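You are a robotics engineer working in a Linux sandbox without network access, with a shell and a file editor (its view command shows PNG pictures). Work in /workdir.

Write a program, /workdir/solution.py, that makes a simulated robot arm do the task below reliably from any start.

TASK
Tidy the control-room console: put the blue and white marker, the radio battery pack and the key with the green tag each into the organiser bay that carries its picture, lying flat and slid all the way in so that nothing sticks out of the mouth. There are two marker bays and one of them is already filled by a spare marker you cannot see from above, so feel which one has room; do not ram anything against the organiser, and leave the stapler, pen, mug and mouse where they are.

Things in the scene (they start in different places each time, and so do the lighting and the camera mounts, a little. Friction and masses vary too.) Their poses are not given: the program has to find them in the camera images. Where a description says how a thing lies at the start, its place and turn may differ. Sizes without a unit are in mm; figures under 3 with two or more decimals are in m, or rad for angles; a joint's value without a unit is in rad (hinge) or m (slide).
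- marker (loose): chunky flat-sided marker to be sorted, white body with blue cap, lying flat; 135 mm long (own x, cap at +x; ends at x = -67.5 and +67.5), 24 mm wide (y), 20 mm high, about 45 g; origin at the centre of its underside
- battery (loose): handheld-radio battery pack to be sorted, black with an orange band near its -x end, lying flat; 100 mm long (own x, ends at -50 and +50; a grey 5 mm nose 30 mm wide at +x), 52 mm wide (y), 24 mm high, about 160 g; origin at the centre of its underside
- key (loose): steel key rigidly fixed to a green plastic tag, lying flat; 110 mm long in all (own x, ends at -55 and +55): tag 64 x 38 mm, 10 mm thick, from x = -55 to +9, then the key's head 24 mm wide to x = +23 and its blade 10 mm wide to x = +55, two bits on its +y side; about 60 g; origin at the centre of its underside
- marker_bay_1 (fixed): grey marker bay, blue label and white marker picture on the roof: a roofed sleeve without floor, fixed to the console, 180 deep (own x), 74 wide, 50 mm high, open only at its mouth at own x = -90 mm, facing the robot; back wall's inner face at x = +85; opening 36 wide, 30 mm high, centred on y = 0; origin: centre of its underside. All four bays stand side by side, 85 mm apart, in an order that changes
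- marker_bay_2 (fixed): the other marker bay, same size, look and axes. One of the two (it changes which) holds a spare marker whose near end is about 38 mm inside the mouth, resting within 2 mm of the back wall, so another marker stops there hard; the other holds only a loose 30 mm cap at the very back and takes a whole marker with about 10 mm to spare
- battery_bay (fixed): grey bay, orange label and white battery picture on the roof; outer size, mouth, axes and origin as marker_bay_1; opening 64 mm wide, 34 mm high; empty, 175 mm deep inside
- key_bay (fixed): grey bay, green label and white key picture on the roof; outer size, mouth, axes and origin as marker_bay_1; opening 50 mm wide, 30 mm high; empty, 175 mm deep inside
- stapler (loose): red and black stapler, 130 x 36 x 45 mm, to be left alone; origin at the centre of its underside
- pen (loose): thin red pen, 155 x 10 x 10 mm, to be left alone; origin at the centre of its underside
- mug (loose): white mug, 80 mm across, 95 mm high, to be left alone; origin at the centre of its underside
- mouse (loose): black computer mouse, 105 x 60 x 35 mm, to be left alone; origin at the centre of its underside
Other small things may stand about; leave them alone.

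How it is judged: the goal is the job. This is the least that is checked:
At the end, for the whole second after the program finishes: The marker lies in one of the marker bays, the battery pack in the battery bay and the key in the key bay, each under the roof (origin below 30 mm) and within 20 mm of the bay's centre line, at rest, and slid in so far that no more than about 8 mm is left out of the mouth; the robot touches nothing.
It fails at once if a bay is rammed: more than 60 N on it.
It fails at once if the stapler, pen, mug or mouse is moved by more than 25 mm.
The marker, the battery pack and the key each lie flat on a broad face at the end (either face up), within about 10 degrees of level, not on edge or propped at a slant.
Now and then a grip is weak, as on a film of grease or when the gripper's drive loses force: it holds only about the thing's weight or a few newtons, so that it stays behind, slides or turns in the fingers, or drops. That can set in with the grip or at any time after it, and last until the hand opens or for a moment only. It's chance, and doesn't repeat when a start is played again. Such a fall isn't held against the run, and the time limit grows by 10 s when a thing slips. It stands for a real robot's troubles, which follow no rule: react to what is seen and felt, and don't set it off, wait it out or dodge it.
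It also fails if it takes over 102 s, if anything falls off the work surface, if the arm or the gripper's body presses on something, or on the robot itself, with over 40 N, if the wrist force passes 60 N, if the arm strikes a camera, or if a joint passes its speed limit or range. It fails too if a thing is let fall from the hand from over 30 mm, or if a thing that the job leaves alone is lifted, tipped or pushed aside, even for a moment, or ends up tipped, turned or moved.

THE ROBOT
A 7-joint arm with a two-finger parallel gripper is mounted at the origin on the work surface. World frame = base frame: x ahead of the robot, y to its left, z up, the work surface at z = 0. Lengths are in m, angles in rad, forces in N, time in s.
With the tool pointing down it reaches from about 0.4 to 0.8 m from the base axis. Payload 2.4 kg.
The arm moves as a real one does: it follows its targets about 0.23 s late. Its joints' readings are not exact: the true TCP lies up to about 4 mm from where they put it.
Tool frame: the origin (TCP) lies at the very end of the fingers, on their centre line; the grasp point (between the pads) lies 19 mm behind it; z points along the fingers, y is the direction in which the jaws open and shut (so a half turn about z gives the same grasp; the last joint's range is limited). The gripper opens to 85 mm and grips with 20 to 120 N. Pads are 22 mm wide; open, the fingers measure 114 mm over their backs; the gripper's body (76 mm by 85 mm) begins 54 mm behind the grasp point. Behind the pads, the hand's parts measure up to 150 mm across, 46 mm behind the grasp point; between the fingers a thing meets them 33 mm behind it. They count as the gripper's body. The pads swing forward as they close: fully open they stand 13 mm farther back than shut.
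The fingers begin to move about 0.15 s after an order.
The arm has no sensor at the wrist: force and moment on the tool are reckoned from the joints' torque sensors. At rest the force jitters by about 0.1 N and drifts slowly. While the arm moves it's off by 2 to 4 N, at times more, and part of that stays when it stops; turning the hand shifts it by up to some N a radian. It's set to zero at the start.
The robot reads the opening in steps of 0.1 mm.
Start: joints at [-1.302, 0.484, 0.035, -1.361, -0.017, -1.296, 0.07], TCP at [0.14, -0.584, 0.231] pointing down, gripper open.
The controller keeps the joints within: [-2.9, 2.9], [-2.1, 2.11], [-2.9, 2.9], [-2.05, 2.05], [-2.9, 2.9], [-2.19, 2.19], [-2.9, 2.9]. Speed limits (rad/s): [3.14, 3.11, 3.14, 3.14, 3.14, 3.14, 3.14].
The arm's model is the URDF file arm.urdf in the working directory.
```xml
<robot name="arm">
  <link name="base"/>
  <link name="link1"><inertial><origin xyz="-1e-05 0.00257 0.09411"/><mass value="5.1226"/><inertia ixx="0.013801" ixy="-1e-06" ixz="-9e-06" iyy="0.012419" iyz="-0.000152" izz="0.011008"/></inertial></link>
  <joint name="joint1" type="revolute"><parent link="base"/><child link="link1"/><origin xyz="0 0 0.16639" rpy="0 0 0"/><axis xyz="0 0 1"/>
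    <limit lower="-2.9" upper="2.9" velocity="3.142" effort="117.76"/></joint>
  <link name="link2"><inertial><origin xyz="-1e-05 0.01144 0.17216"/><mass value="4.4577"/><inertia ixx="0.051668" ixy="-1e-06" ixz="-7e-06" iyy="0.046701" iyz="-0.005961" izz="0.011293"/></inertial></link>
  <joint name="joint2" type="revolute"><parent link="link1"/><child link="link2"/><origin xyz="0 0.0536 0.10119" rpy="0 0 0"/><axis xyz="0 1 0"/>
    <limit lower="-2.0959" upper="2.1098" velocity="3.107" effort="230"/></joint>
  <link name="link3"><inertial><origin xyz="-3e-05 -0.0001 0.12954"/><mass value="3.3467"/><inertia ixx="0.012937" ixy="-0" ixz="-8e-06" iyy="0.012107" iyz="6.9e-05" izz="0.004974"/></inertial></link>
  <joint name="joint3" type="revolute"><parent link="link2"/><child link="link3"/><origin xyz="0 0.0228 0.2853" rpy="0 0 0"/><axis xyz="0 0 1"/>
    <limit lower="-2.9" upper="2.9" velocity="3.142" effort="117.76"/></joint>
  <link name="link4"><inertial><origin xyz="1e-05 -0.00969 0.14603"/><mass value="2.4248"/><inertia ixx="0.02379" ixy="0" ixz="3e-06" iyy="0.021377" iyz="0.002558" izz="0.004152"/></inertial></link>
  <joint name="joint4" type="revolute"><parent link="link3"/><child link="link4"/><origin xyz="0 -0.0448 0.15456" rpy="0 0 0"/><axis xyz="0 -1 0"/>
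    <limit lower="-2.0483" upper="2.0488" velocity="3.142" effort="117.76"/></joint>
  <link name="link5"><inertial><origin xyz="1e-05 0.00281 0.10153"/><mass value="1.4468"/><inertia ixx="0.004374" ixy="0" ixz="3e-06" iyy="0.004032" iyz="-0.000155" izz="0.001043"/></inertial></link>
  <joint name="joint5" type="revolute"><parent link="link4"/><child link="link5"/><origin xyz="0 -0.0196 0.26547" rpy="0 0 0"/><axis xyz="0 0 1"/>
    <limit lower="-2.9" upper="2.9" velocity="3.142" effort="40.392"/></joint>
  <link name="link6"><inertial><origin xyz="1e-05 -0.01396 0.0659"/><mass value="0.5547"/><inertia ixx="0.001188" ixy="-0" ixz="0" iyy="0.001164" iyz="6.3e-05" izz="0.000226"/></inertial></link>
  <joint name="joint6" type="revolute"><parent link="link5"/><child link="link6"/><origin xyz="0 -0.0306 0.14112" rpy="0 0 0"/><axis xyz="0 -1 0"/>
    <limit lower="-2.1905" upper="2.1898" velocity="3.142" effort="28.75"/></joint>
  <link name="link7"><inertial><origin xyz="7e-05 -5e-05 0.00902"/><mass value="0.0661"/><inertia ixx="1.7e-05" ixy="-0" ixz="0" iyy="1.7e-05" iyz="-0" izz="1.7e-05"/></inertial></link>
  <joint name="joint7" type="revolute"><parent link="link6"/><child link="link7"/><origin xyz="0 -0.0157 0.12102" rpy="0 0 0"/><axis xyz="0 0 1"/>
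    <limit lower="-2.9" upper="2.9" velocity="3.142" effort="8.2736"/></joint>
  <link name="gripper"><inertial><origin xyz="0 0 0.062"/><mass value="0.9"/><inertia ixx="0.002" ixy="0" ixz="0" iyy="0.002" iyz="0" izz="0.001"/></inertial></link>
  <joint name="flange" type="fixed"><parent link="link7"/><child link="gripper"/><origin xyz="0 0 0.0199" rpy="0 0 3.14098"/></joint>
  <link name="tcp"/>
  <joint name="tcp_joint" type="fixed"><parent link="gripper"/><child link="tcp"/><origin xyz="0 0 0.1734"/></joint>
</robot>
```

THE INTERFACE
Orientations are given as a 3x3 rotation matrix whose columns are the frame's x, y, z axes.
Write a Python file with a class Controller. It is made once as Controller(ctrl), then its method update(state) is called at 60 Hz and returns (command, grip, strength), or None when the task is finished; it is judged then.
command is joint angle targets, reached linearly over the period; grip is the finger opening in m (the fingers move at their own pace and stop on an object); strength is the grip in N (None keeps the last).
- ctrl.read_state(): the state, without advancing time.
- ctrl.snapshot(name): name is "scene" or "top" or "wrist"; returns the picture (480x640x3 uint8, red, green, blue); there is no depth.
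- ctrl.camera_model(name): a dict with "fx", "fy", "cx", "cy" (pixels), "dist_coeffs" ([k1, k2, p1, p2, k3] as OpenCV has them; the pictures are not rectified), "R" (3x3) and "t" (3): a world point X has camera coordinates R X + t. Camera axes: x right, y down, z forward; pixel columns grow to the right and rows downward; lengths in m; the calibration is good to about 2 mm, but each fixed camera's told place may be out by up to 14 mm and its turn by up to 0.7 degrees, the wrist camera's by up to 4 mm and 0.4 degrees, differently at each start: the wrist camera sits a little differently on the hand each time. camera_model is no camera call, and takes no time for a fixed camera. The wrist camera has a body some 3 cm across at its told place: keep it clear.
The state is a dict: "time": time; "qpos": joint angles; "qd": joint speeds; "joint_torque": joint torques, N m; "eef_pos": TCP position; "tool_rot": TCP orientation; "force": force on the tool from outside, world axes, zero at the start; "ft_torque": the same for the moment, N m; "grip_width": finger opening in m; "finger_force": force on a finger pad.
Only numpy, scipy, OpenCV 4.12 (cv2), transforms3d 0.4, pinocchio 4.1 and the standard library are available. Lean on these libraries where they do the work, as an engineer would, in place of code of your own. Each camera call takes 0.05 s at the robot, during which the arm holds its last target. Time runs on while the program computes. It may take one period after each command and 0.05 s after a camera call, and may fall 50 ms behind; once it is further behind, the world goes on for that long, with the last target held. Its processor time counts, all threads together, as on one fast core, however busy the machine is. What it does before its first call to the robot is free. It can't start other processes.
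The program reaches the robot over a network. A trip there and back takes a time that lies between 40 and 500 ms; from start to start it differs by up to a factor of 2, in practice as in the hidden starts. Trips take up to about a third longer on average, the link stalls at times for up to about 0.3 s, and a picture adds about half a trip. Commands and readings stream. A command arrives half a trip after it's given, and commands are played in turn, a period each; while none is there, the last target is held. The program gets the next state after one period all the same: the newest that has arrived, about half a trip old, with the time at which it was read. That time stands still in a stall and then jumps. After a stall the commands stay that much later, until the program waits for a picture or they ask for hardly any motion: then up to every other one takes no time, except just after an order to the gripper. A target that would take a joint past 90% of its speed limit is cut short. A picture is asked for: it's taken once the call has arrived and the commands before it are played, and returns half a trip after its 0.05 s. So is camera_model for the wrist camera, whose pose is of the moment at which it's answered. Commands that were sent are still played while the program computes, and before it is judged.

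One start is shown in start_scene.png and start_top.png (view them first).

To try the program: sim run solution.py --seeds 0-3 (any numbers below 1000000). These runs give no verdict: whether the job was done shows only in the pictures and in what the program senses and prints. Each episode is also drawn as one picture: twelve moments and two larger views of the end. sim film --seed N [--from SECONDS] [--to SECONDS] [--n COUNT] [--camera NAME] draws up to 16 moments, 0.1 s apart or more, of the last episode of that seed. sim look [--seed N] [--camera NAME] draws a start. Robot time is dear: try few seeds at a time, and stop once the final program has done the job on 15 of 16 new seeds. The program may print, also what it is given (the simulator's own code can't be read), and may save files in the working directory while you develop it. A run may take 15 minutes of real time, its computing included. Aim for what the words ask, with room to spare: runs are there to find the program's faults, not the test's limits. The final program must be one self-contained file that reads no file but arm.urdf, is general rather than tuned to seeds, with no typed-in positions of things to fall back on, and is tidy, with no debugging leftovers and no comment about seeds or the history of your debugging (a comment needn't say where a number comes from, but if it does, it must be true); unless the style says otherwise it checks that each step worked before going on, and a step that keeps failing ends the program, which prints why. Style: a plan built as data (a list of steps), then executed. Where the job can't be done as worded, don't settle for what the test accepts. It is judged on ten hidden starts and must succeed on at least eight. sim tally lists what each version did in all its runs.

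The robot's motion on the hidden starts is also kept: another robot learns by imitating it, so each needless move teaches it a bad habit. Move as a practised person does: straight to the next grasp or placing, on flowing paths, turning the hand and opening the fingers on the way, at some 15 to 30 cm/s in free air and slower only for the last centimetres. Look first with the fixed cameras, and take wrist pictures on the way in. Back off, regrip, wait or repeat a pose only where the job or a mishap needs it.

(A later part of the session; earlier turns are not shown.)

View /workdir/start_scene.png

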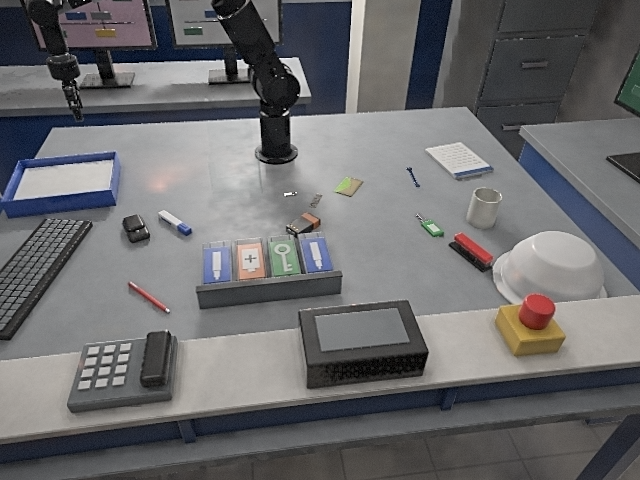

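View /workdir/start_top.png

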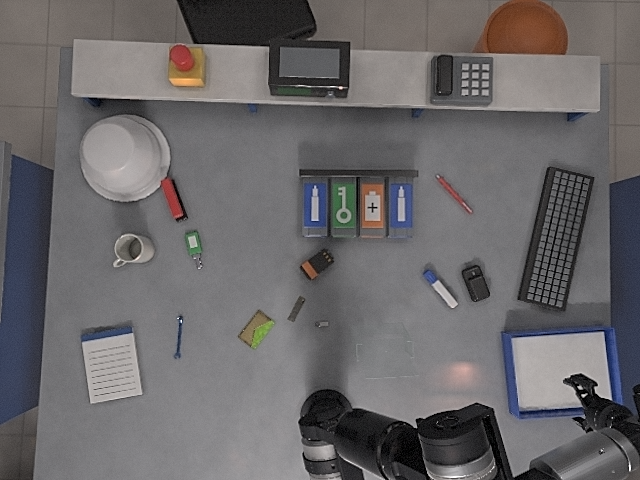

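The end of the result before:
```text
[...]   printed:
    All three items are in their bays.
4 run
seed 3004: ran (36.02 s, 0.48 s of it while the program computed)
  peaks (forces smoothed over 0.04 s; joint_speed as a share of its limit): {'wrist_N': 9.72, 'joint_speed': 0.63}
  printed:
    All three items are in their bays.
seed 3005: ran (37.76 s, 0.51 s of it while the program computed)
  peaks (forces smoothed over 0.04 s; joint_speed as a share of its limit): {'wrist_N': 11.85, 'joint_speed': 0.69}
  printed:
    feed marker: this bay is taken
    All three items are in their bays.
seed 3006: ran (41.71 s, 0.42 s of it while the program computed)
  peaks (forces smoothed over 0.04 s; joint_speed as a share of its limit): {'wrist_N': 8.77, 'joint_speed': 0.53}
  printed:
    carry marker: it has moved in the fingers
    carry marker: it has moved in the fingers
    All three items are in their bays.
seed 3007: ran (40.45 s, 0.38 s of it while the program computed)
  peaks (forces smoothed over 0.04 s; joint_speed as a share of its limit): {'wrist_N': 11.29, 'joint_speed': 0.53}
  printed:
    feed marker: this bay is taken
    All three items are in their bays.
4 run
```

```bash
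cd /workdir; wc solution.py; grep -E "^\s*(def|class) " solution.py | sed 's/(.*//' | sort | uniq -d; sed -n 1,470p solution.py; sim film --seed 3006 --from 0 --to 41 --n 16 --camera wrist
```

```text
 1130  6533 57041 solution.py
        def watch
    def __init__
"""Put the marker, the battery pack and the key into their organiser bays.

The top camera gives the layout, from which a list of steps is built and then executed.
Each item is measured with the wrist camera, picked up behind its middle, fed nose first
into its bay, let go, and pushed home with the fingertips.  The hand leans back for the
push, as upright its knuckles would meet the roof before the item is in.  A step that
goes wrong raises a Mishap, and the rest of the plan is rebuilt from what is then seen.

A pose is (x, y, z, yaw, pitch), nose up positive.  A hand pose has a sixth entry, the
elbow's swivel (joint 3); its x axis points to the wrist camera's side, its z axis up
along the fingers.  Units are m, rad, N and s.
"""
from collections import Counter, deque, namedtuple
from dataclasses import dataclass
from itertools import permutations, product

import cv2
import numpy as np
import pinocchio as pin
from scipy.optimize import least_squares
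from scipy.signal.windows import hann

cv2.setNumThreads(1)

X, Y, Z, YAW, PITCH, SWIVEL = range(6)
PERIOD = 1 / 60
MAX_MISHAPS = 6             # for one item
MAX_REGRIPS = 2             # of one item, on the word of a picture alone

# Motion
FAST, NEAR, SLOW, FEEL = 0.28, 0.12, 0.05, 0.012
TURN_RATES = np.array([1.7, 0.9, 0.9])      # yaw, pitch, swivel
BLEND_TIME = 0.33
LEAD_TIME = 0.10            # targets run ahead by this much to offset the servo lag
# Best first.  A swung-out elbow reaches nearer to the base, and shifts the last joint's range.
SWIVELS = (-0.75, -0.9, -0.6, -1.05, -0.45, -1.2, -0.3, -1.35, -0.15, -1.5, 0.0)
JOINT_LIMITS = np.array([2.86, 2.06, 2.86, 2.025, 2.86, 2.15, 2.86])
INNER_RADIUS = 0.43         # paths bend round the base outside this radius
CLEAR_Z, LOOK_Z, SURVEY_Z = 0.07, 0.09, 0.15
CARRY_FORCE, BUMP_FORCE, FEEL_FORCE = 18.0, 12.0, 6.0     # sudden forces that stop a motion
UNLOAD_TIME = 0.65          # until a force felt at the start of a carry is gone

# Hand
FULL_OPEN = 0.085
PAD_HALF, FINGER_THICKNESS, FINGER_LENGTH, KNUCKLE_HALF = 0.011, 0.0145, 0.038, 0.020
RELEASE_GAP = 0.010

# Organiser; its pose is that of the middle of its row of mouths
BAY_Y = np.array([-1.5, -0.5, 0.5, 1.5]) * 0.085
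BAY_LENGTH, BAY_HEIGHT, ORGANISER_HALF = 0.180, 0.050, 0.1645
LABEL_X, LABEL_HALF, LABEL_Z = (0.024, 0.156), 0.032, 0.0513
STAGE_GAP, STAGE_LIFT = 0.015, 0.012        # a carried item arrives this far out and up
SPARE_DEPTH = 0.040         # where the spare marker stops another one
HOME_DEPTH = 0.0035         # how far past the mouth an item's tail is pushed
CLUTTER_HEIGHT = 0.045      # taken for everything that is only known from the top picture

# RGB weights that give about 1 across a faint edge of that colour
CONTRASTS = {
    "blue": np.array([-0.5, -0.5, 1]) / 35,
    "green": np.array([-0.5, 1, -0.5]) / 25,
    "orange": np.array([1, 0, -1]) / 40,
    "gold": np.array([0.5, 0.5, -1]) / 20,
    "light": np.ones(3) / 75,
    "dark": -np.ones(3) / 60,
    "steel": np.ones(3) / 75,               # may be lighter or darker than the console
}
HUES = {"blue": (103, 125), "green": (52, 85), "orange": (5, 18)}


class Mishap(Exception):
    """A step did not work, for its own item or the one named; the plan has to be rebuilt."""

    def __init__(self, reason, item=None):
        super().__init__(reason)
        self.item = item


class Bump(Mishap):
    """The hand met resistance."""


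class Failure(Exception):
    """The job cannot be finished."""


# ---------------------------------------------------------------- geometry

def wrap(angle):
    return (angle + np.pi) % (2 * np.pi) - np.pi


def to_world(pose, points):
    """Points (N, 3) given in the frame of a pose, or of each of a stack of poses."""
    x, y, z, yaw, pitch = (np.asarray(pose)[..., i, None] for i in range(5))
    a, b, c = np.asarray(points, float).T
    ahead, up = a * np.cos(pitch) - c * np.sin(pitch), a * np.sin(pitch) + c * np.cos(pitch)
    return np.stack([x + ahead * np.cos(yaw) - b * np.sin(yaw),
                     y + ahead * np.sin(yaw) + b * np.cos(yaw), z + up], -1)


def to_local(pose, points):
    """Plan coordinates (ahead, left) of world points, seen from a pose or a stack of poses."""
    pose, points = np.asarray(pose), np.asarray(points)
    dx, dy = points[..., X] - pose[..., X, None], points[..., Y] - pose[..., Y, None]
    cos, sin = np.cos(pose[..., YAW, None]), np.sin(pose[..., YAW, None])
    return dx * cos + dy * sin, dy * cos - dx * sin


def shifted(pose, ahead=0.0, left=0.0, up=0.0):
    """A pose moved along its own heading, across it and upward."""
    result = np.array(pose, float)
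    cos, sin = np.cos(pose[YAW]), np.sin(pose[YAW])
    result[:3] += ahead * cos - left * sin, ahead * sin + left * cos, up
    return result


def at_height(pose, z):
    return shifted(pose, up=z - pose[Z])


def box_distance(pose, points, x0, x1, half_width):
    """Plan distance of world points from a rectangle fixed to a pose."""
    ahead, left = to_local(pose, points)
    return np.hypot(np.maximum(np.maximum(x0 - ahead, ahead - x1), 0),
                    np.maximum(np.abs(left) - half_width, 0))


def grid(*axes):
    return np.stack(np.meshgrid(*axes, indexing="ij"), -1).reshape(-1, len(axes))


def span(low, high, step):
    return np.linspace(low, high, int(np.ceil((high - low) / step - 1e-6)) + 1)


def poses_around(pose, ahead, left, turn):
    """Candidate poses within the given distances and angle of a pose."""
    offsets = grid(span(-ahead, ahead, 0.003), span(-left, left, 0.003), [0], span(-turn, turn, 0.05))
    return np.c_[to_world(pose, offsets[:, :3]), pose[YAW] + offsets[:, 3], np.zeros(len(offsets))]


def pad_setback(opening):
    """How far the fingertips stand behind the TCP, as they swing back on an arc when opening."""
    return 0.0572 - np.sqrt(0.0575 ** 2 - (opening / 2 - 0.0055) ** 2)


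# ---------------------------------------------------------------- things

class Outline:
    """Points on the edges of a thing's coloured top faces, with their outward normals.

    A face is (colour, least x, greatest x, middle y, half width, z, sides that have a wall below).
    """

    def __init__(self, *faces, step=0.005):
        rows = []
        for colour, x0, x1, y, half, z, walls in faces:
            inner = max(half - 0.003, 0.001)
            across, along = span(y - inner, y + inner, step / 2), span(x0 + 0.003, x1 - 0.003, step)
            sides = {"back": ([x0], across, (-1, 0)), "front": ([x1], across, (1, 0)),
                     "right": (along, [y - half], (0, -1)), "left": (along, [y + half], (0, 1))}
            for side, (xs, ys, normal) in sides.items():
                rows += [(point, (*normal, 0), CONTRASTS[colour], side in walls, colour == "steel")
                         for point in grid(xs, ys, [z])]
        self.points, self.normals, self.weights, self.wall, self.steel = map(np.array, zip(*rows))


@dataclass(eq=False)
class Item:
    name: str
    length: float
    width: float
    height: float
    colour: str             # of its bay's label and of its own coloured part
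    colour_x: float         # middle of that part
    end_colours: tuple      # what its tail may look like
    outline: Outline
    reversible: bool        # either end may go in first
    grasp_offsets: tuple    # TCP behind the item's middle, best first
    tip_height: float       # fingertips above the console in the grasp
    strength: float
    feed_depth: float       # nose past the mouth when it is let go
    push_opening: float
    push_height: float      # lowest corner of the pads in the push
    push_pitch: float
    pose: np.ndarray = None
    stowed: bool = False

    def footprint(self, pose=None):
        xs, ys = (span(-size / 2, size / 2, 0.006) for size in (self.length, self.width))
        return to_world(self.pose if pose is None else pose, grid(xs, ys, [self.height]))


def make_items():
    """The three items.  Their edges are rounded, so the outlines lie a little inside their sizes."""
    sides = ("left", "right")
    marker = Outline(("light", -0.0672, 0.0252, 0, 0.0118, 0.0187, (*sides, "back")),
                     ("blue", 0.0260, 0.0663, 0, 0.0116, 0.0183, (*sides, "front")))
    battery = Outline(("orange", -0.042, -0.020, 0, 0.0263, 0.024, sides),
                      ("dark", -0.020, 0.0445, 0, 0.0253, 0.0233, (*sides, "front")),
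                      *(("gold", 0.031, 0.039, y, 0.0026, 0.024, ()) for y in (-0.012, 0, 0.012)))
    key = Outline(("green", -0.0545, 0.009, 0, 0.0185, 0.009, (*sides, "back", "front")),
                  ("light", -0.0453, -0.0116, 0, 0.011, 0.010, ()),
                  ("steel", 0.009, 0.022, 0, 0.011, 0.007, ()),
                  ("steel", 0.023, 0.055, 0, 0.005, 0.007, ()))
    return [
        Item("marker", 0.135, 0.024, 0.020, "blue", 0.0465, ("light", "blue"), marker, reversible=True,
             grasp_offsets=(0.030, 0.041, 0.052), tip_height=0.005, strength=20, feed_depth=0.050,
             push_opening=0.0, push_height=0.005, push_pitch=0.35),
        Item("battery", 0.100, 0.052, 0.024, "orange", -0.031, ("dark", "orange"), battery, reversible=True,
             grasp_offsets=(0.015, 0.025, 0.033), tip_height=0.007, strength=32, feed_depth=0.038,
             push_opening=0.012, push_height=0.005, push_pitch=0.35),
        Item("key", 0.110, 0.038, 0.010, "green", -0.023, ("green", "light"), key, reversible=False,
             grasp_offsets=(0.030, 0.040), tip_height=0.003, strength=20, feed_depth=0.058,
             push_opening=0.008, push_height=0.0016, push_pitch=0.27),
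    ]


def label_outline(colours):
    return Outline(*((colour, *LABEL_X, y, LABEL_HALF, LABEL_Z, ()) for colour, y in zip(colours, BAY_Y)),
                   step=0.012)


# ---------------------------------------------------------------- vision

class View:
    """An undistorted picture with its camera, and a mask of where the scene can be seen."""

    def __init__(self, image, model, rotation, centre):
        self.matrix = np.array([[model["fx"], 0, model["cx"]], [0, model["fy"], model["cy"]], [0, 0, 1]])
        self.image = cv2.undistort(image, self.matrix, np.asarray(model["dist_coeffs"], float))
        self.rotation, self.centre = rotation, centre
        self.clear = np.zeros(image.shape[:2], np.uint8)
        self.clear[4:-4, 4:-4] = 1

    def project(self, points):
        rays = (points - self.centre) @ (self.matrix @ self.rotation).T
        return rays[..., :2] / np.maximum(rays[..., 2:], 1e-3)

    def sample(self, points):
        """Colours at world points (M, N, 3), and whether each can be seen."""
        pixels = self.project(points).astype(np.float32)
        return (cv2.remap(self.image, pixels, None, cv2.INTER_LINEAR).astype(np.float32),
                cv2.remap(self.clear, pixels, None, cv2.INTER_NEAREST) > 0)

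    def hide(self, corners):
        """Mask out what a convex body covers."""
        hull = cv2.convexHull(self.project(corners).round().astype(np.int32))
        cv2.fillConvexPoly(self.clear, hull, 0)

    def plan(self, z):
        """The working area as seen at height z: world points, colours and visibility."""
        xs, ys = span(0.27, 0.87, 0.003), span(-0.63, 0.63, 0.003)
        points = grid(xs, ys, [z]).reshape(len(xs), len(ys), 3)
        return (points, *self.sample(points))

    def patches(self, colour, z, smallest, largest):
        """Middles of the patches of a colour whose longer side is within the given sizes."""
        points, rgb, seen = self.plan(z)
        tint = np.median(rgb[seen], axis=0)
        hsv = cv2.cvtColor(np.clip(rgb * (tint.mean() / tint), 0, 255).astype(np.uint8), cv2.COLOR_RGB2HSV)
        mask = cv2.inRange(hsv, (HUES[colour][0], 45, 40), (HUES[colour][1], 255, 255)) * seen
        mask = cv2.morphologyEx(mask, cv2.MORPH_CLOSE, np.ones((3, 3), np.uint8))
        boxes = map(cv2.minAreaRect, cv2.findContours(mask, cv2.RETR_EXTERNAL, cv2.CHAIN_APPROX_SIMPLE)[0])
        return [points[int(round(row)), int(round(column))] for (column, row), size, _ in boxes
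                if smallest <= max(size) * 0.003 <= largest and min(size) >= 2]

    def wall_shown(self, pose, outline):
        """How wide the wall below each edge point looks; negative if it is turned away."""
        ahead, left = to_local(pose, self.centre[None])
        toward = ((ahead - outline.points[:, X]) * outline.normals[:, X]
                  + (left - outline.points[:, Y]) * outline.normals[:, Y])
        return toward * outline.wall * outline.points[:, Z] / self.centre[Z]


def best_match(view, outline, poses, end_reach=0.0035):
    """The candidate pose whose edges show best, and its score from 0 to 1.

    Colours are compared a little inside and outside of each edge, end_reach at a face's two ends.
    """
    poses, reach = np.asarray(poses), np.where(outline.normals[:, X] != 0, end_reach, 0.0035)
    edge = to_world(poses, outline.points)
    normal = to_world(poses, outline.points + outline.normals) - edge
    beyond = reach + np.maximum(view.wall_shown(poses, outline), 0)
    inner, inner_seen = view.sample(edge - reach[:, None] * normal)
    outer, outer_seen = view.sample(edge + beyond[..., None] * normal)
    contrast = np.einsum("pnc,nc->pn", inner - outer, outline.weights)
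    contrast = np.where(outline.steel, np.abs(contrast), contrast)
    support = 0.91 * np.clip(contrast, 0, 1) + 0.03 * np.clip(contrast, 0, 3)
    scores = np.where(inner_seen & outer_seen, support, 0.4).mean(1)
    return poses[scores.argmax()], scores.max()


def find_edges(view, edge, normal, weights, reach):
    """The steepest fall in colour along each normal, and whether it is a real edge."""
    offsets = np.linspace(-reach, reach, 33)
    rgb, seen = view.sample(edge[:, None] + offsets[:, None] * normal[:, None])
    profile = cv2.GaussianBlur(np.einsum("nsc,nc->ns", rgb, weights), (7, 1), 1.2)
    fall = profile[:, :-2] - profile[:, 2:]
    rows, peak = np.arange(len(edge)), fall[:, 1:-1].argmax(1) + 1
    before, top, after = (fall[rows, peak + i] for i in (-1, 0, 1))
    fraction = np.clip(0.5 * (before - after) / (before - 2 * top + after - 1e-9), -1, 1)
    offset = offsets[peak + 1] + fraction * (offsets[1] - offsets[0])
    strength = profile[rows, np.maximum(peak - 5, 0)] - profile[rows, np.minimum(peak + 7, 32)]
    return edge + offset[:, None] * normal, seen.all(1), strength > 0.5


def fit_outline(view, outline, start, ahead=0.005, left=0.005, up=0.0, yaw=0.0, pitch=0.0):
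    """Refine a pose on the picture's edges; None unless they pin it down.

    The other arguments say how far the pose may be expected to lie from start.
    """
    spread = np.array([ahead, left, up, yaw, pitch])

    def changed(change):
        return shifted(start, *(change * spread)[:3]) + [0, 0, 0, *(change * spread)[3:]]

    pose, change = start, np.zeros(5)
    usable = ~outline.steel & (view.wall_shown(pose, outline) < 0.0007)
    points, normals, weights = outline.points[usable], outline.normals[usable], outline.weights[usable]
    for reach, softness in ((0.005, 0.001), (0.003, 0.0006)):
        edge = to_world(pose, points)
        normal = to_world(pose, points + normals) - edge
        found, seen, real = find_edges(view, edge, normal, weights, reach)
        good = seen & real
        if good.sum() < 5:
            return None
        # Each edge found spans a plane with the camera, in which the model's point must lie.
        along = np.cross(normal[good], [0, 0, 1])
        plane = np.cross(along, found[good] - view.centre)
        plane /= np.linalg.norm(plane, axis=1, keepdims=True)

        def misfit(change):
            moved = to_world(changed(change), points[good])
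            distance = np.sum((moved - view.centre) * plane, 1)
            return np.r_[np.arcsinh(distance / softness), change]      # arcsinh plays down false edges

        result = least_squares(misfit, change, max_nfev=10)
        pose, change = changed(result.x), result.x
    close = np.sinh(np.abs(result.fun[:-5])) * softness < 0.0012
    crosswise = normals[good][close, X] != 0
    pinned = crosswise.sum() >= 4 and ((~crosswise).sum() >= 6 or not left)
    return pose if pinned and close.sum() > 0.55 * seen.sum() else None


def find_organiser(view):
    """The organiser's pose and the colours of its bays from right to left."""
    labels = [(colour, point) for colour in HUES for point in view.patches(colour, LABEL_Z, 0.11, 0.16)]
    matches = []
    for colours in sorted(set(permutations(("blue", "blue", "orange", "green")))):
        poses = [shifted([*point[:2], 0, yaw, 0], -np.mean(LABEL_X), -y)
                 for (colour, point), (wanted, y) in product(labels, zip(colours, BAY_Y))
                 if colour == wanted for yaw in span(-0.5, 0.5, 0.02)]
        if poses:
            matches.append((*best_match(view, label_outline(colours), poses), colours))
    pose, score, colours = max(matches, key=lambda match: match[1], default=(None, 0, None))
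    if score < 0.6:
        raise Failure("the organiser's labels are not in the top picture")
    return pose, colours


def match_item(view, item, poses):
    """The best pose for an item among candidates, refined and tried end for end, and its score."""
    rough = best_match(view, item.outline, poses)[0]
    reverse = shifted(rough + [0, 0, 0, np.pi, 0], -2 * item.colour_x)
    nearby = np.vstack([poses_around(pose, 0.006, 0.006, 0.1) for pose in (rough, reverse)])
    return best_match(view, item.outline, nearby)


def find_item(view, item):
    """The best pose for an item at any patch of its colour, and its score."""
    matches = [(None, 0.0)]
    near = span(-0.012, 0.012, 0.006)
    for point in view.patches(item.colour, item.height, 0.015, 0.10):
        poses = grid(point[X] + near, point[Y] + near, [0], span(-np.pi, np.pi, 0.16)[1:], [0])
        poses[:, :3] = to_world(poses, [[-item.colour_x, 0, 0]])[:, 0]
        matches.append(match_item(view, item, poses))
    return max(matches, key=lambda match: match[1])


def sticking_out(view, item, mouth):
    """How far an item stands out of a mouth, by its contrast with the console on either side."""
    distances = span(0.004, 0.06, 0.002)

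    def colours(lefts, z):
        points = to_world(mouth, grid(-distances, lefts, [z])).reshape(len(distances), -1, 3)
        return np.median(view.sample(points)[0], axis=1)

    aside = item.width / 2 + 0.014
    contrast = colours(span(-0.009, 0.009, 0.003), item.height) - colours([-aside, aside], 0)
    shows = np.max([contrast @ CONTRASTS[colour] for colour in item.end_colours], axis=0) > 1.3
    return distances[shows].max() if shows[:2].all() else 0.0


def find_clutter(view, items):
    """Points of whatever else stands out from the console in the top picture."""
    points, rgb, seen = view.plan(0.02)
    ground = cv2.medianBlur(rgb.astype(np.uint8), 81).astype(np.float32) + 1
    brightness = rgb.mean(2) / ground.mean(2)
    mask = seen & ((brightness < 0.55) | (brightness > 1.4) | (np.ptp(rgb - ground, axis=2) > 35))
    mask = cv2.morphologyEx(mask.astype(np.uint8), cv2.MORPH_OPEN, np.ones((2, 2), np.uint8))
    clutter = points[::2, ::2][mask[::2, ::2] > 0]
    for item in items:
        clutter = clutter[box_distance(item.pose, clutter, -item.length / 2, item.length / 2, item.width / 2) > 0.02]
    clutter[:, Z] = CLUTTER_HEIGHT
    return clutter


def locate_camera(view, opening):
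    """The wrist camera's place in the hand's frame, from the outline of the open pads."""
    z = pad_setback(opening)
    tips = grid(span(-0.008, 0.008, 0.0015), [-opening / 2, opening / 2], [z])
    backs = grid([-PAD_HALF], [-opening / 2, opening / 2], z + span(0.004, 0.022, 0.0015))
    points = np.vstack([tips, backs])
    normal = np.array([[0, 0, -1.0]] * len(tips) + [[-1.0, 0, 0]] * len(backs))
    along = np.cross(normal, [0, 1, 0])
    weights = np.tile(CONTRASTS["dark"], (len(points), 1))
    told = view.centre
    for reach in (0.006, 0.003, 0.0015):
        across = np.cross(along, points - view.centre)
        across *= np.sign(np.sum(across * normal, 1, keepdims=True)) / np.linalg.norm(across, axis=1, keepdims=True)
        found, _, _ = find_edges(view, points, across, weights, reach)
        error = np.sum((found - points) * across, 1)
        result = least_squares(lambda shift: across @ shift + error, np.zeros(3), loss="cauchy",
                               f_scale=reach / 6, x_scale=1e-3, gtol=1e-12)
        view.centre = view.centre + result.x
    if np.median(np.abs(result.fun)) > 0.0004 or np.linalg.norm(view.centre - told) > 0.008:
        print("The pads are not clear in the wrist picture; using the camera's told place.")
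        return told
    return view.centre


def hand_bodies(opening):
    """Convex bodies, in the hand's frame, that cover what the wrist camera sees of the hand."""
    y, z = opening / 2 - 0.001, pad_setback(opening)
    bodies = [grid([-0.03, 0.031], [-0.05, 0.05], [0.094, 0.11])]
    for side in ([1, 1, 1], [1, -1, 1]):
        finger = grid([-0.012, 0.012], [y, y + 0.017], [z - 0.001, z + 0.04])
        links = np.vstack([grid([-0.021, 0.021], [y + 0.001, y + 0.035], [z + 0.036]),
                           grid([-0.021, 0.021], [0.005, 0.075], [0.10])])
        bodies += [finger * side, links * side]
    return bodies


# ---------------------------------------------------------------- the arm

Via = namedtuple("Via", "pose speed grip", defaults=(FAST, None))   # grip: ordered on the way there


def travel_time(start, end, speed=FAST):
    change = np.abs(end - start)
    return np.maximum(np.linalg.norm(change[..., :3], axis=-1) / speed, (change[..., 3:] / TURN_RATES).max(-1))


def sweep(start, end, bow=(0, 0), turn_bias=0.0):
    """Poses from start to end, bowed sideways, turning early or late and keeping off the base."""
    share = np.linspace(0, 1, 25)[:, None]
    poses = start + share * (end - start)
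    poses[:, :2] += 4 * share * (1 - share) * bow
    poses[:, YAW] += turn_bias * (share * (1 - share))[:, 0] * (end[YAW] - start[YAW])
    radius = np.hypot(poses[:, X], poses[:, Y])
    least = np.linspace(min(radius[0], INNER_RADIUS), min(radius[-1], INNER_RADIUS), len(poses))
    poses[:, :2] *= np.maximum(least / radius, 1)[:, None]
    return poses


class Arm:
    """Kinematics, sensing and motion.  Whatever takes time is a generator, one yield a period."""

    FLIP = np.diag([1.0, -1.0, -1.0])       # between the tool's frame and the hand's
picture: /workdir/pics/part_4_3006.png
```

View /workdir/pics/part_4_3006.png

```bash
cd /workdir; for r in 3008-3011 3012-3015; do sim run solution.py --seeds $r | grep -v drawn; done
```

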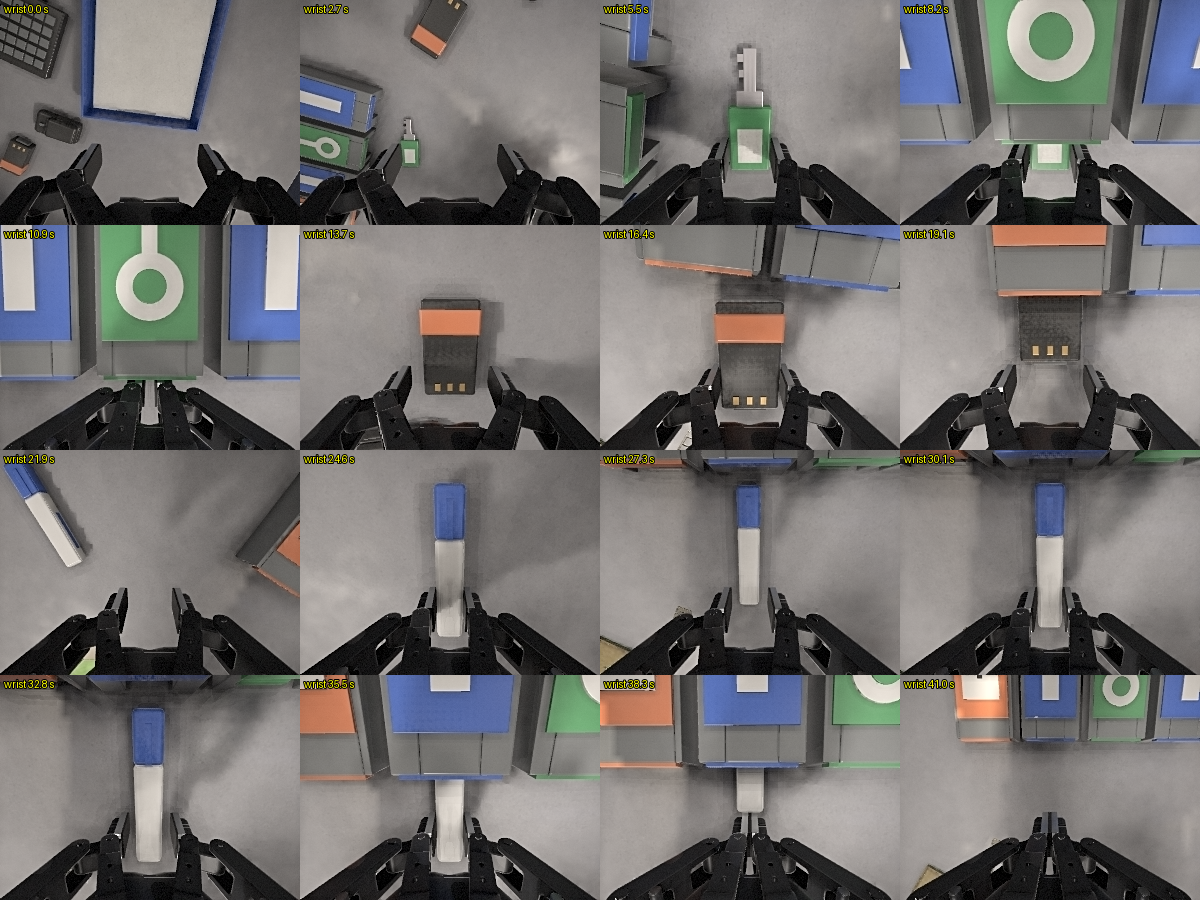

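```text
seed 3008: ran (40.85 s, 0.47 s of it while the program computed)
  peaks (forces smoothed over 0.04 s; joint_speed as a share of its limit): {'wrist_N': 11.25, 'joint_speed': 0.59}
  printed:
    feed marker: this bay is taken
    All three items are in their bays.
seed 3009: ran (40.38 s, 0.38 s of it while the program computed)
  peaks (forces smoothed over 0.04 s; joint_speed as a share of its limit): {'wrist_N': 11.64, 'joint_speed': 0.61}
  printed:
    feed marker: this bay is taken
    All three items are in their bays.
seed 3010: ran (36.92 s, 0.4 s of it while the program computed)
  peaks (forces smoothed over 0.04 s; joint_speed as a share of its limit): {'wrist_N': 10.84, 'joint_speed': 0.49}
  printed:
    feed marker: this bay is taken
    All three items are in their bays.
seed 3011: ran (35.34 s, 0.34 s of it while the program computed)
  peaks (forces smoothed over 0.04 s; joint_speed as a share of its limit): {'wrist_N': 6.76, 'joint_speed': 0.52}
  printed:
    All three items are in their bays.
4 run
seed 3012: ran (38.99 s, 0.3 s of it while the program computed)
  peaks (forces smoothed over 0.04 s; joint_speed as a share of its limit): {'wrist_N': 11.31, 'joint_speed': 0.56}
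  printed:
    feed marker: this bay is taken
    All three items are in their bays.
seed 3013: ran (39.84 s, 0.42 s of it while the program computed)
  peaks (forces smoothed over 0.04 s; joint_speed as a share of its limit): {'wrist_N': 11.22, 'joint_speed': 0.56}
  printed:
    feed marker: this bay is taken
    All three items are in their bays.
seed 3014: ran (36.08 s, 0.5 s of it while the program computed)
  peaks (forces smoothed over 0.04 s; joint_speed as a share of its limit): {'wrist_N': 7.61, 'joint_speed': 0.46}
  printed:
    All three items are in their bays.
seed 3015: ran (39.73 s, 0.35 s of it while the program computed)
  peaks (forces smoothed over 0.04 s; joint_speed as a share of its limit): {'wrist_N': 10.47, 'joint_speed': 0.56}
  printed:
    carry marker: it has moved in the fingers
    All three items are in their bays.
4 run
```

```bash
cd /workdir; for s in $(seq 3000 3015); do sim look --seed $s --camera top; done | sed 's/picture: //' > looks.txt; python3 - <<'E'
import cv2,glob,numpy as np
L=open('looks.txt').read().split(); W=[];D=[]
for s,l in zip(range(3000,3016),L):
    f=cv2.imread(glob.glob('pics/film_*_%d.png'%s)[0]); w=f[675:975,0:600]; t=f[675:,600:]
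    W.append(cv2.resize(w,(450,225),interpolation=cv2.INTER_AREA))
    a=cv2.resize(cv2.imread(l),(600,450),interpolation=cv2.INTER_AREA).astype(float); t=t.astype(float); a*=np.median(t)/np.median(a)
    D.append(np.clip(128+1.5*(t-a),0,255).astype(np.uint8)[110:380,70:520])
for n,I in(('a',W),('b',D)): cv2.imwrite('pics/%s.png'%n,np.vstack([np.hstack(I[i:i+4]) for i in range(0,16,4)]))
E
sim tally
```

View /workdir/pics/a.png

View /workdir/pics/b.png

```text
versions 1-4: 7 runs
version 5, dev.py: 4 runs, on seeds 128,152,160,176; peak wrist force 12 N, highest fall 0 mm, largest shift of a thing to be left alone 2 mm
version 6, dev.py: 1 runs, on seeds 5; peak wrist force 39 N, highest fall 6 mm, largest shift of a thing to be left alone 0 mm
version 7, dev.py: 1 runs, on seeds 6; peak wrist force 11 N, highest fall 0 mm, largest shift of a thing to be left alone 2 mm
version 8, dev.py: 1 runs, on seeds 6; peak wrist force 9 N, highest fall 1 mm, largest shift of a thing to be left alone 2 mm
version 9, dev.py: 1 runs, on seeds 7; peak wrist force 14 N, highest fall 6 mm, largest shift of a thing to be left alone 0 mm
version 10, dev.py: 2 runs, on seeds 14-15; peak wrist force 12 N, highest fall 0 mm, largest shift of a thing to be left alone 2 mm
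version 11, solution.py: 8 runs, on seeds 1000-1007; peak wrist force 61 N, highest fall 5 mm, largest shift of a thing to be left alone 2 mm
version 12, dev.py: 2 runs, on seeds 1005,1007; peak wrist force 60 N, highest fall 1 mm, largest shift of a thing to be left alone 2 mm
version 13, dev.py: 1 runs, on seeds 1005; peak wrist force 1 N, highest fall 0 mm, largest shift of a thing to be left alone 0 mm
version 14, solution.py: 6 runs, on seeds 1005,1007,2000-2003; peak wrist force 12 N, highest fall 0 mm, largest shift of a thing to be left alone 2 mm
version 15, dev.py: 1 runs, on seeds 1005; peak wrist force 11 N, highest fall 0 mm, largest shift of a thing to be left alone 2 mm
version 16, solution.py as it stands: 16 runs, on seeds 3000-3015; peak wrist force 13 N, highest fall 1 mm, largest shift of a thing to be left alone 2 mm
```

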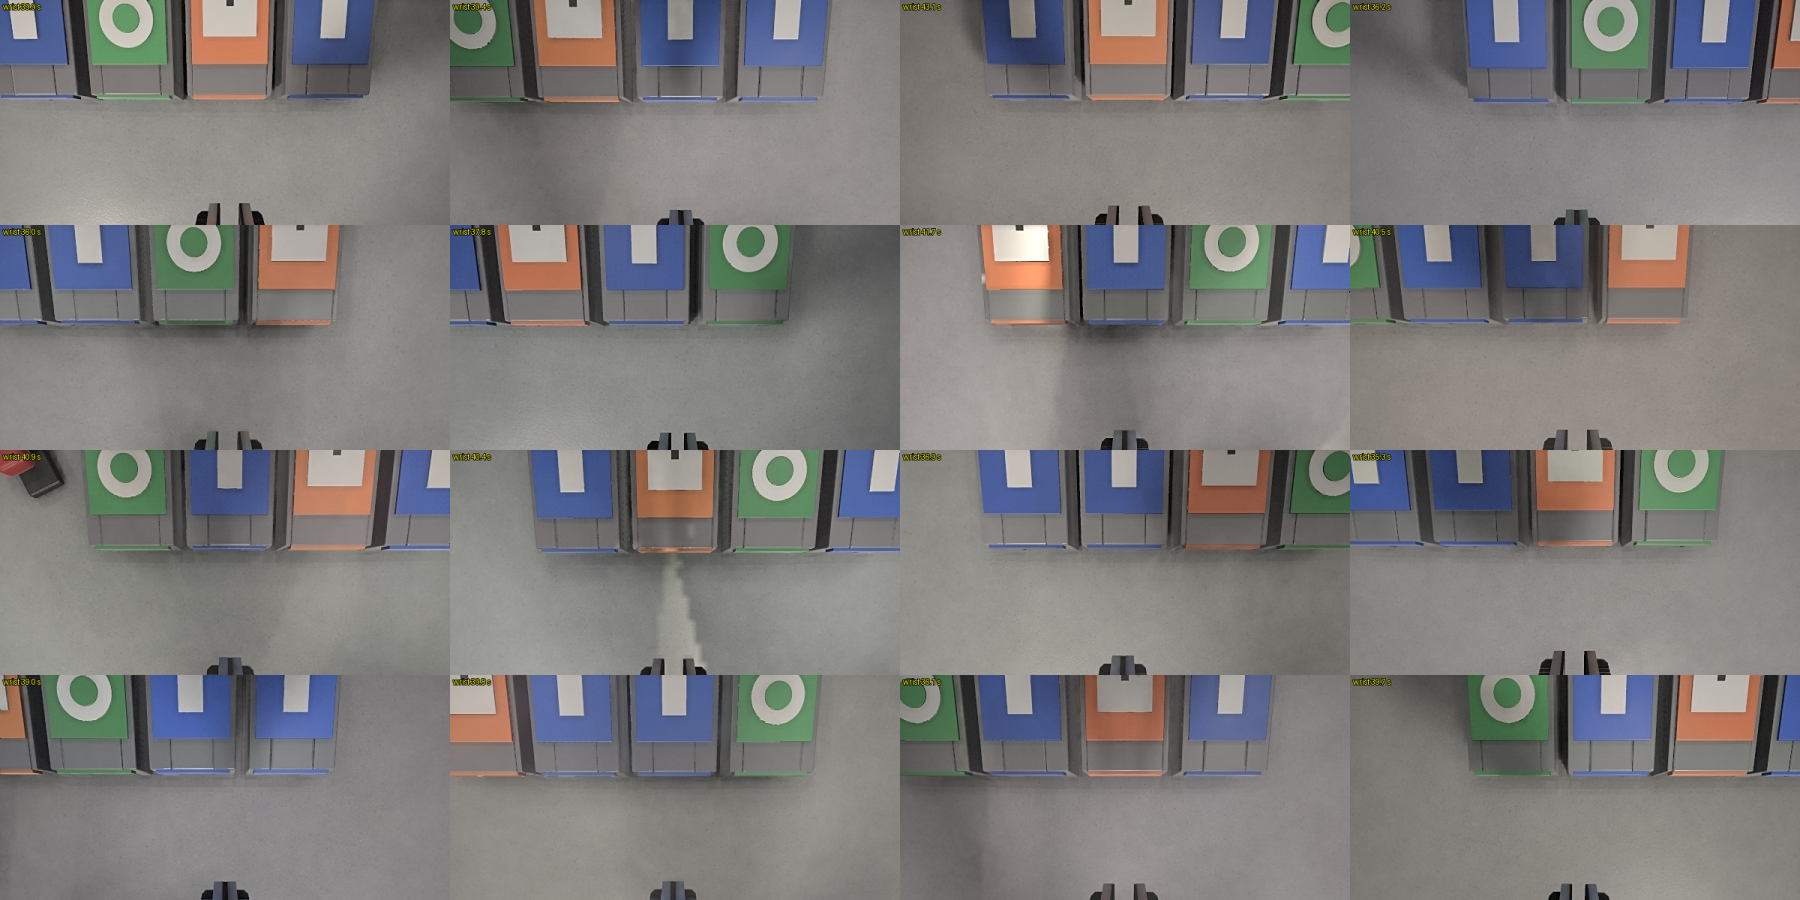

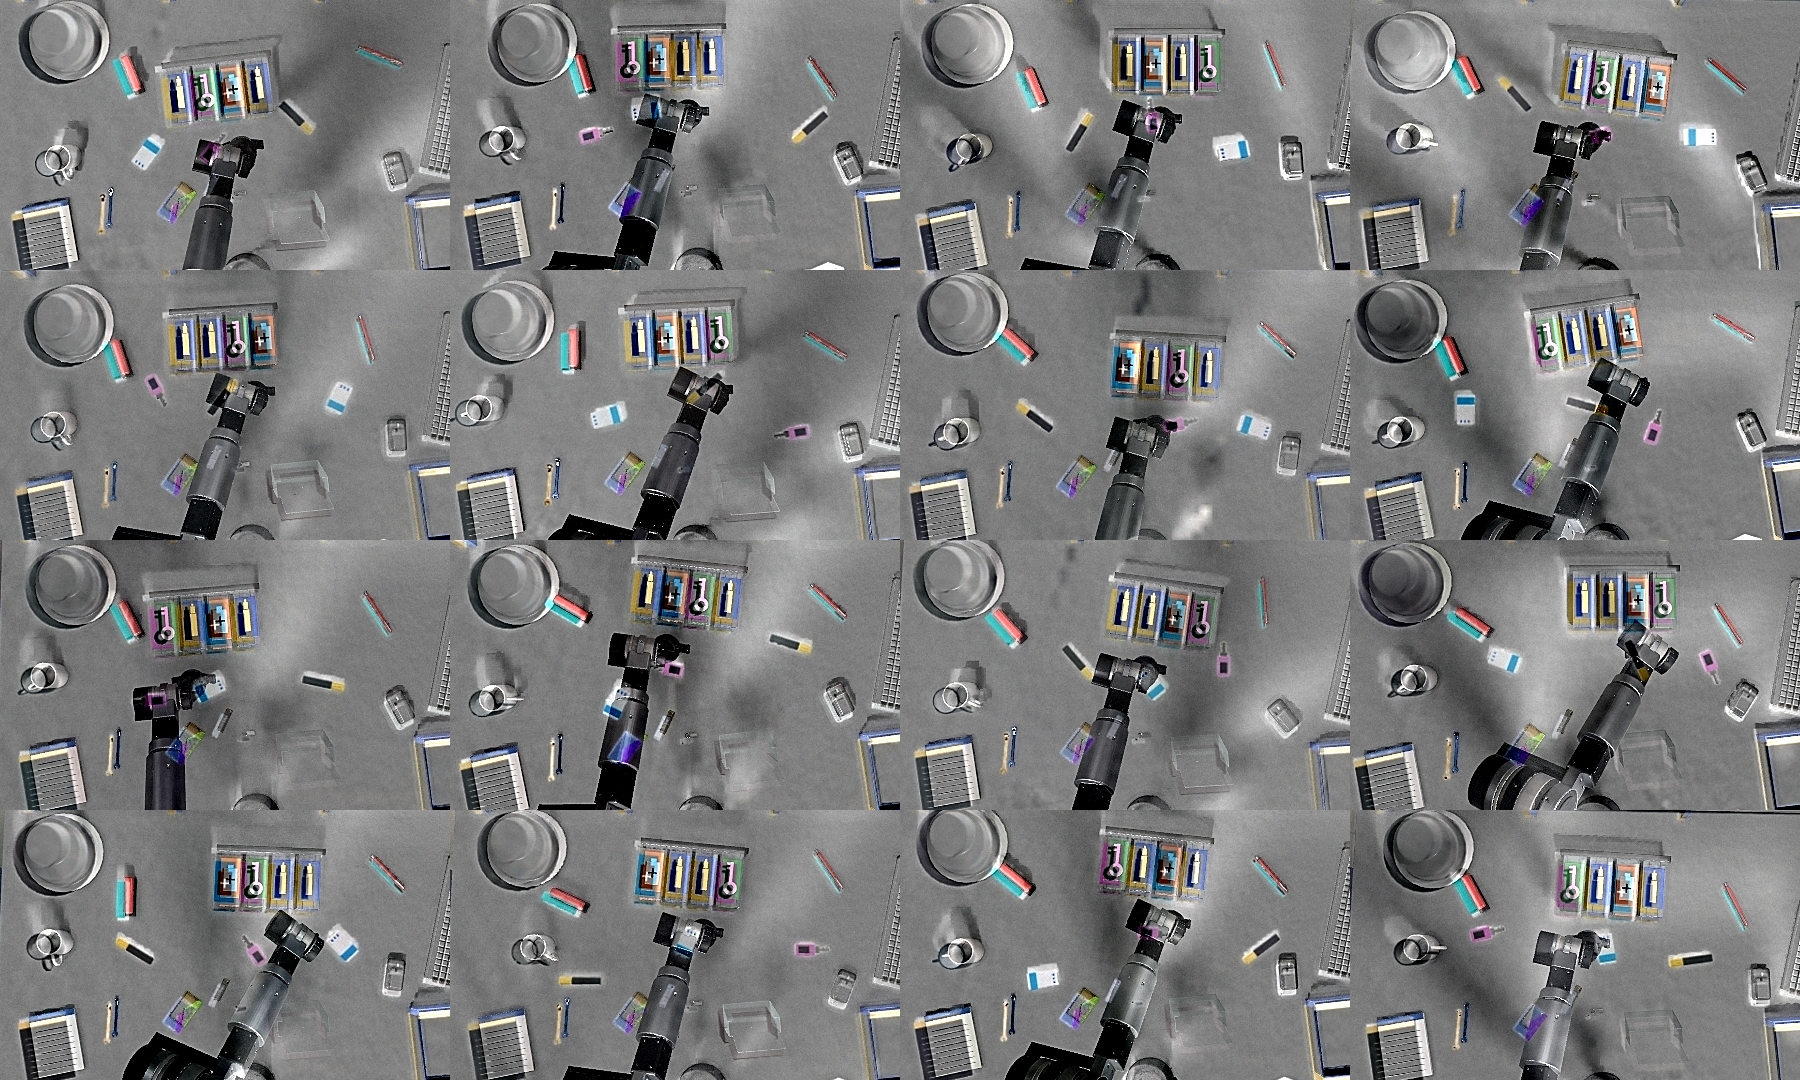

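```bash
cd /workdir; mkdir -p /tmp/scratch; for f in *.py *.txt data __pycache__; do [ "$f" != solution.py ] && mv "$f" /tmp/scratch/; done; ls; grep -niE "seed|debug|todo|pickle|open\(" solution.py; sim tally | tail -1
```

```text
arm.urdf
pics
solution.py
start_scene.png
start_top.png
version 16, solution.py as it stands: 16 runs, on seeds 3000-3015; peak wrist force 13 N, highest fall 1 mm, largest shift of a thing to be left alone 2 mm
mv: cannot stat '__pycache__': No such file or directory
```

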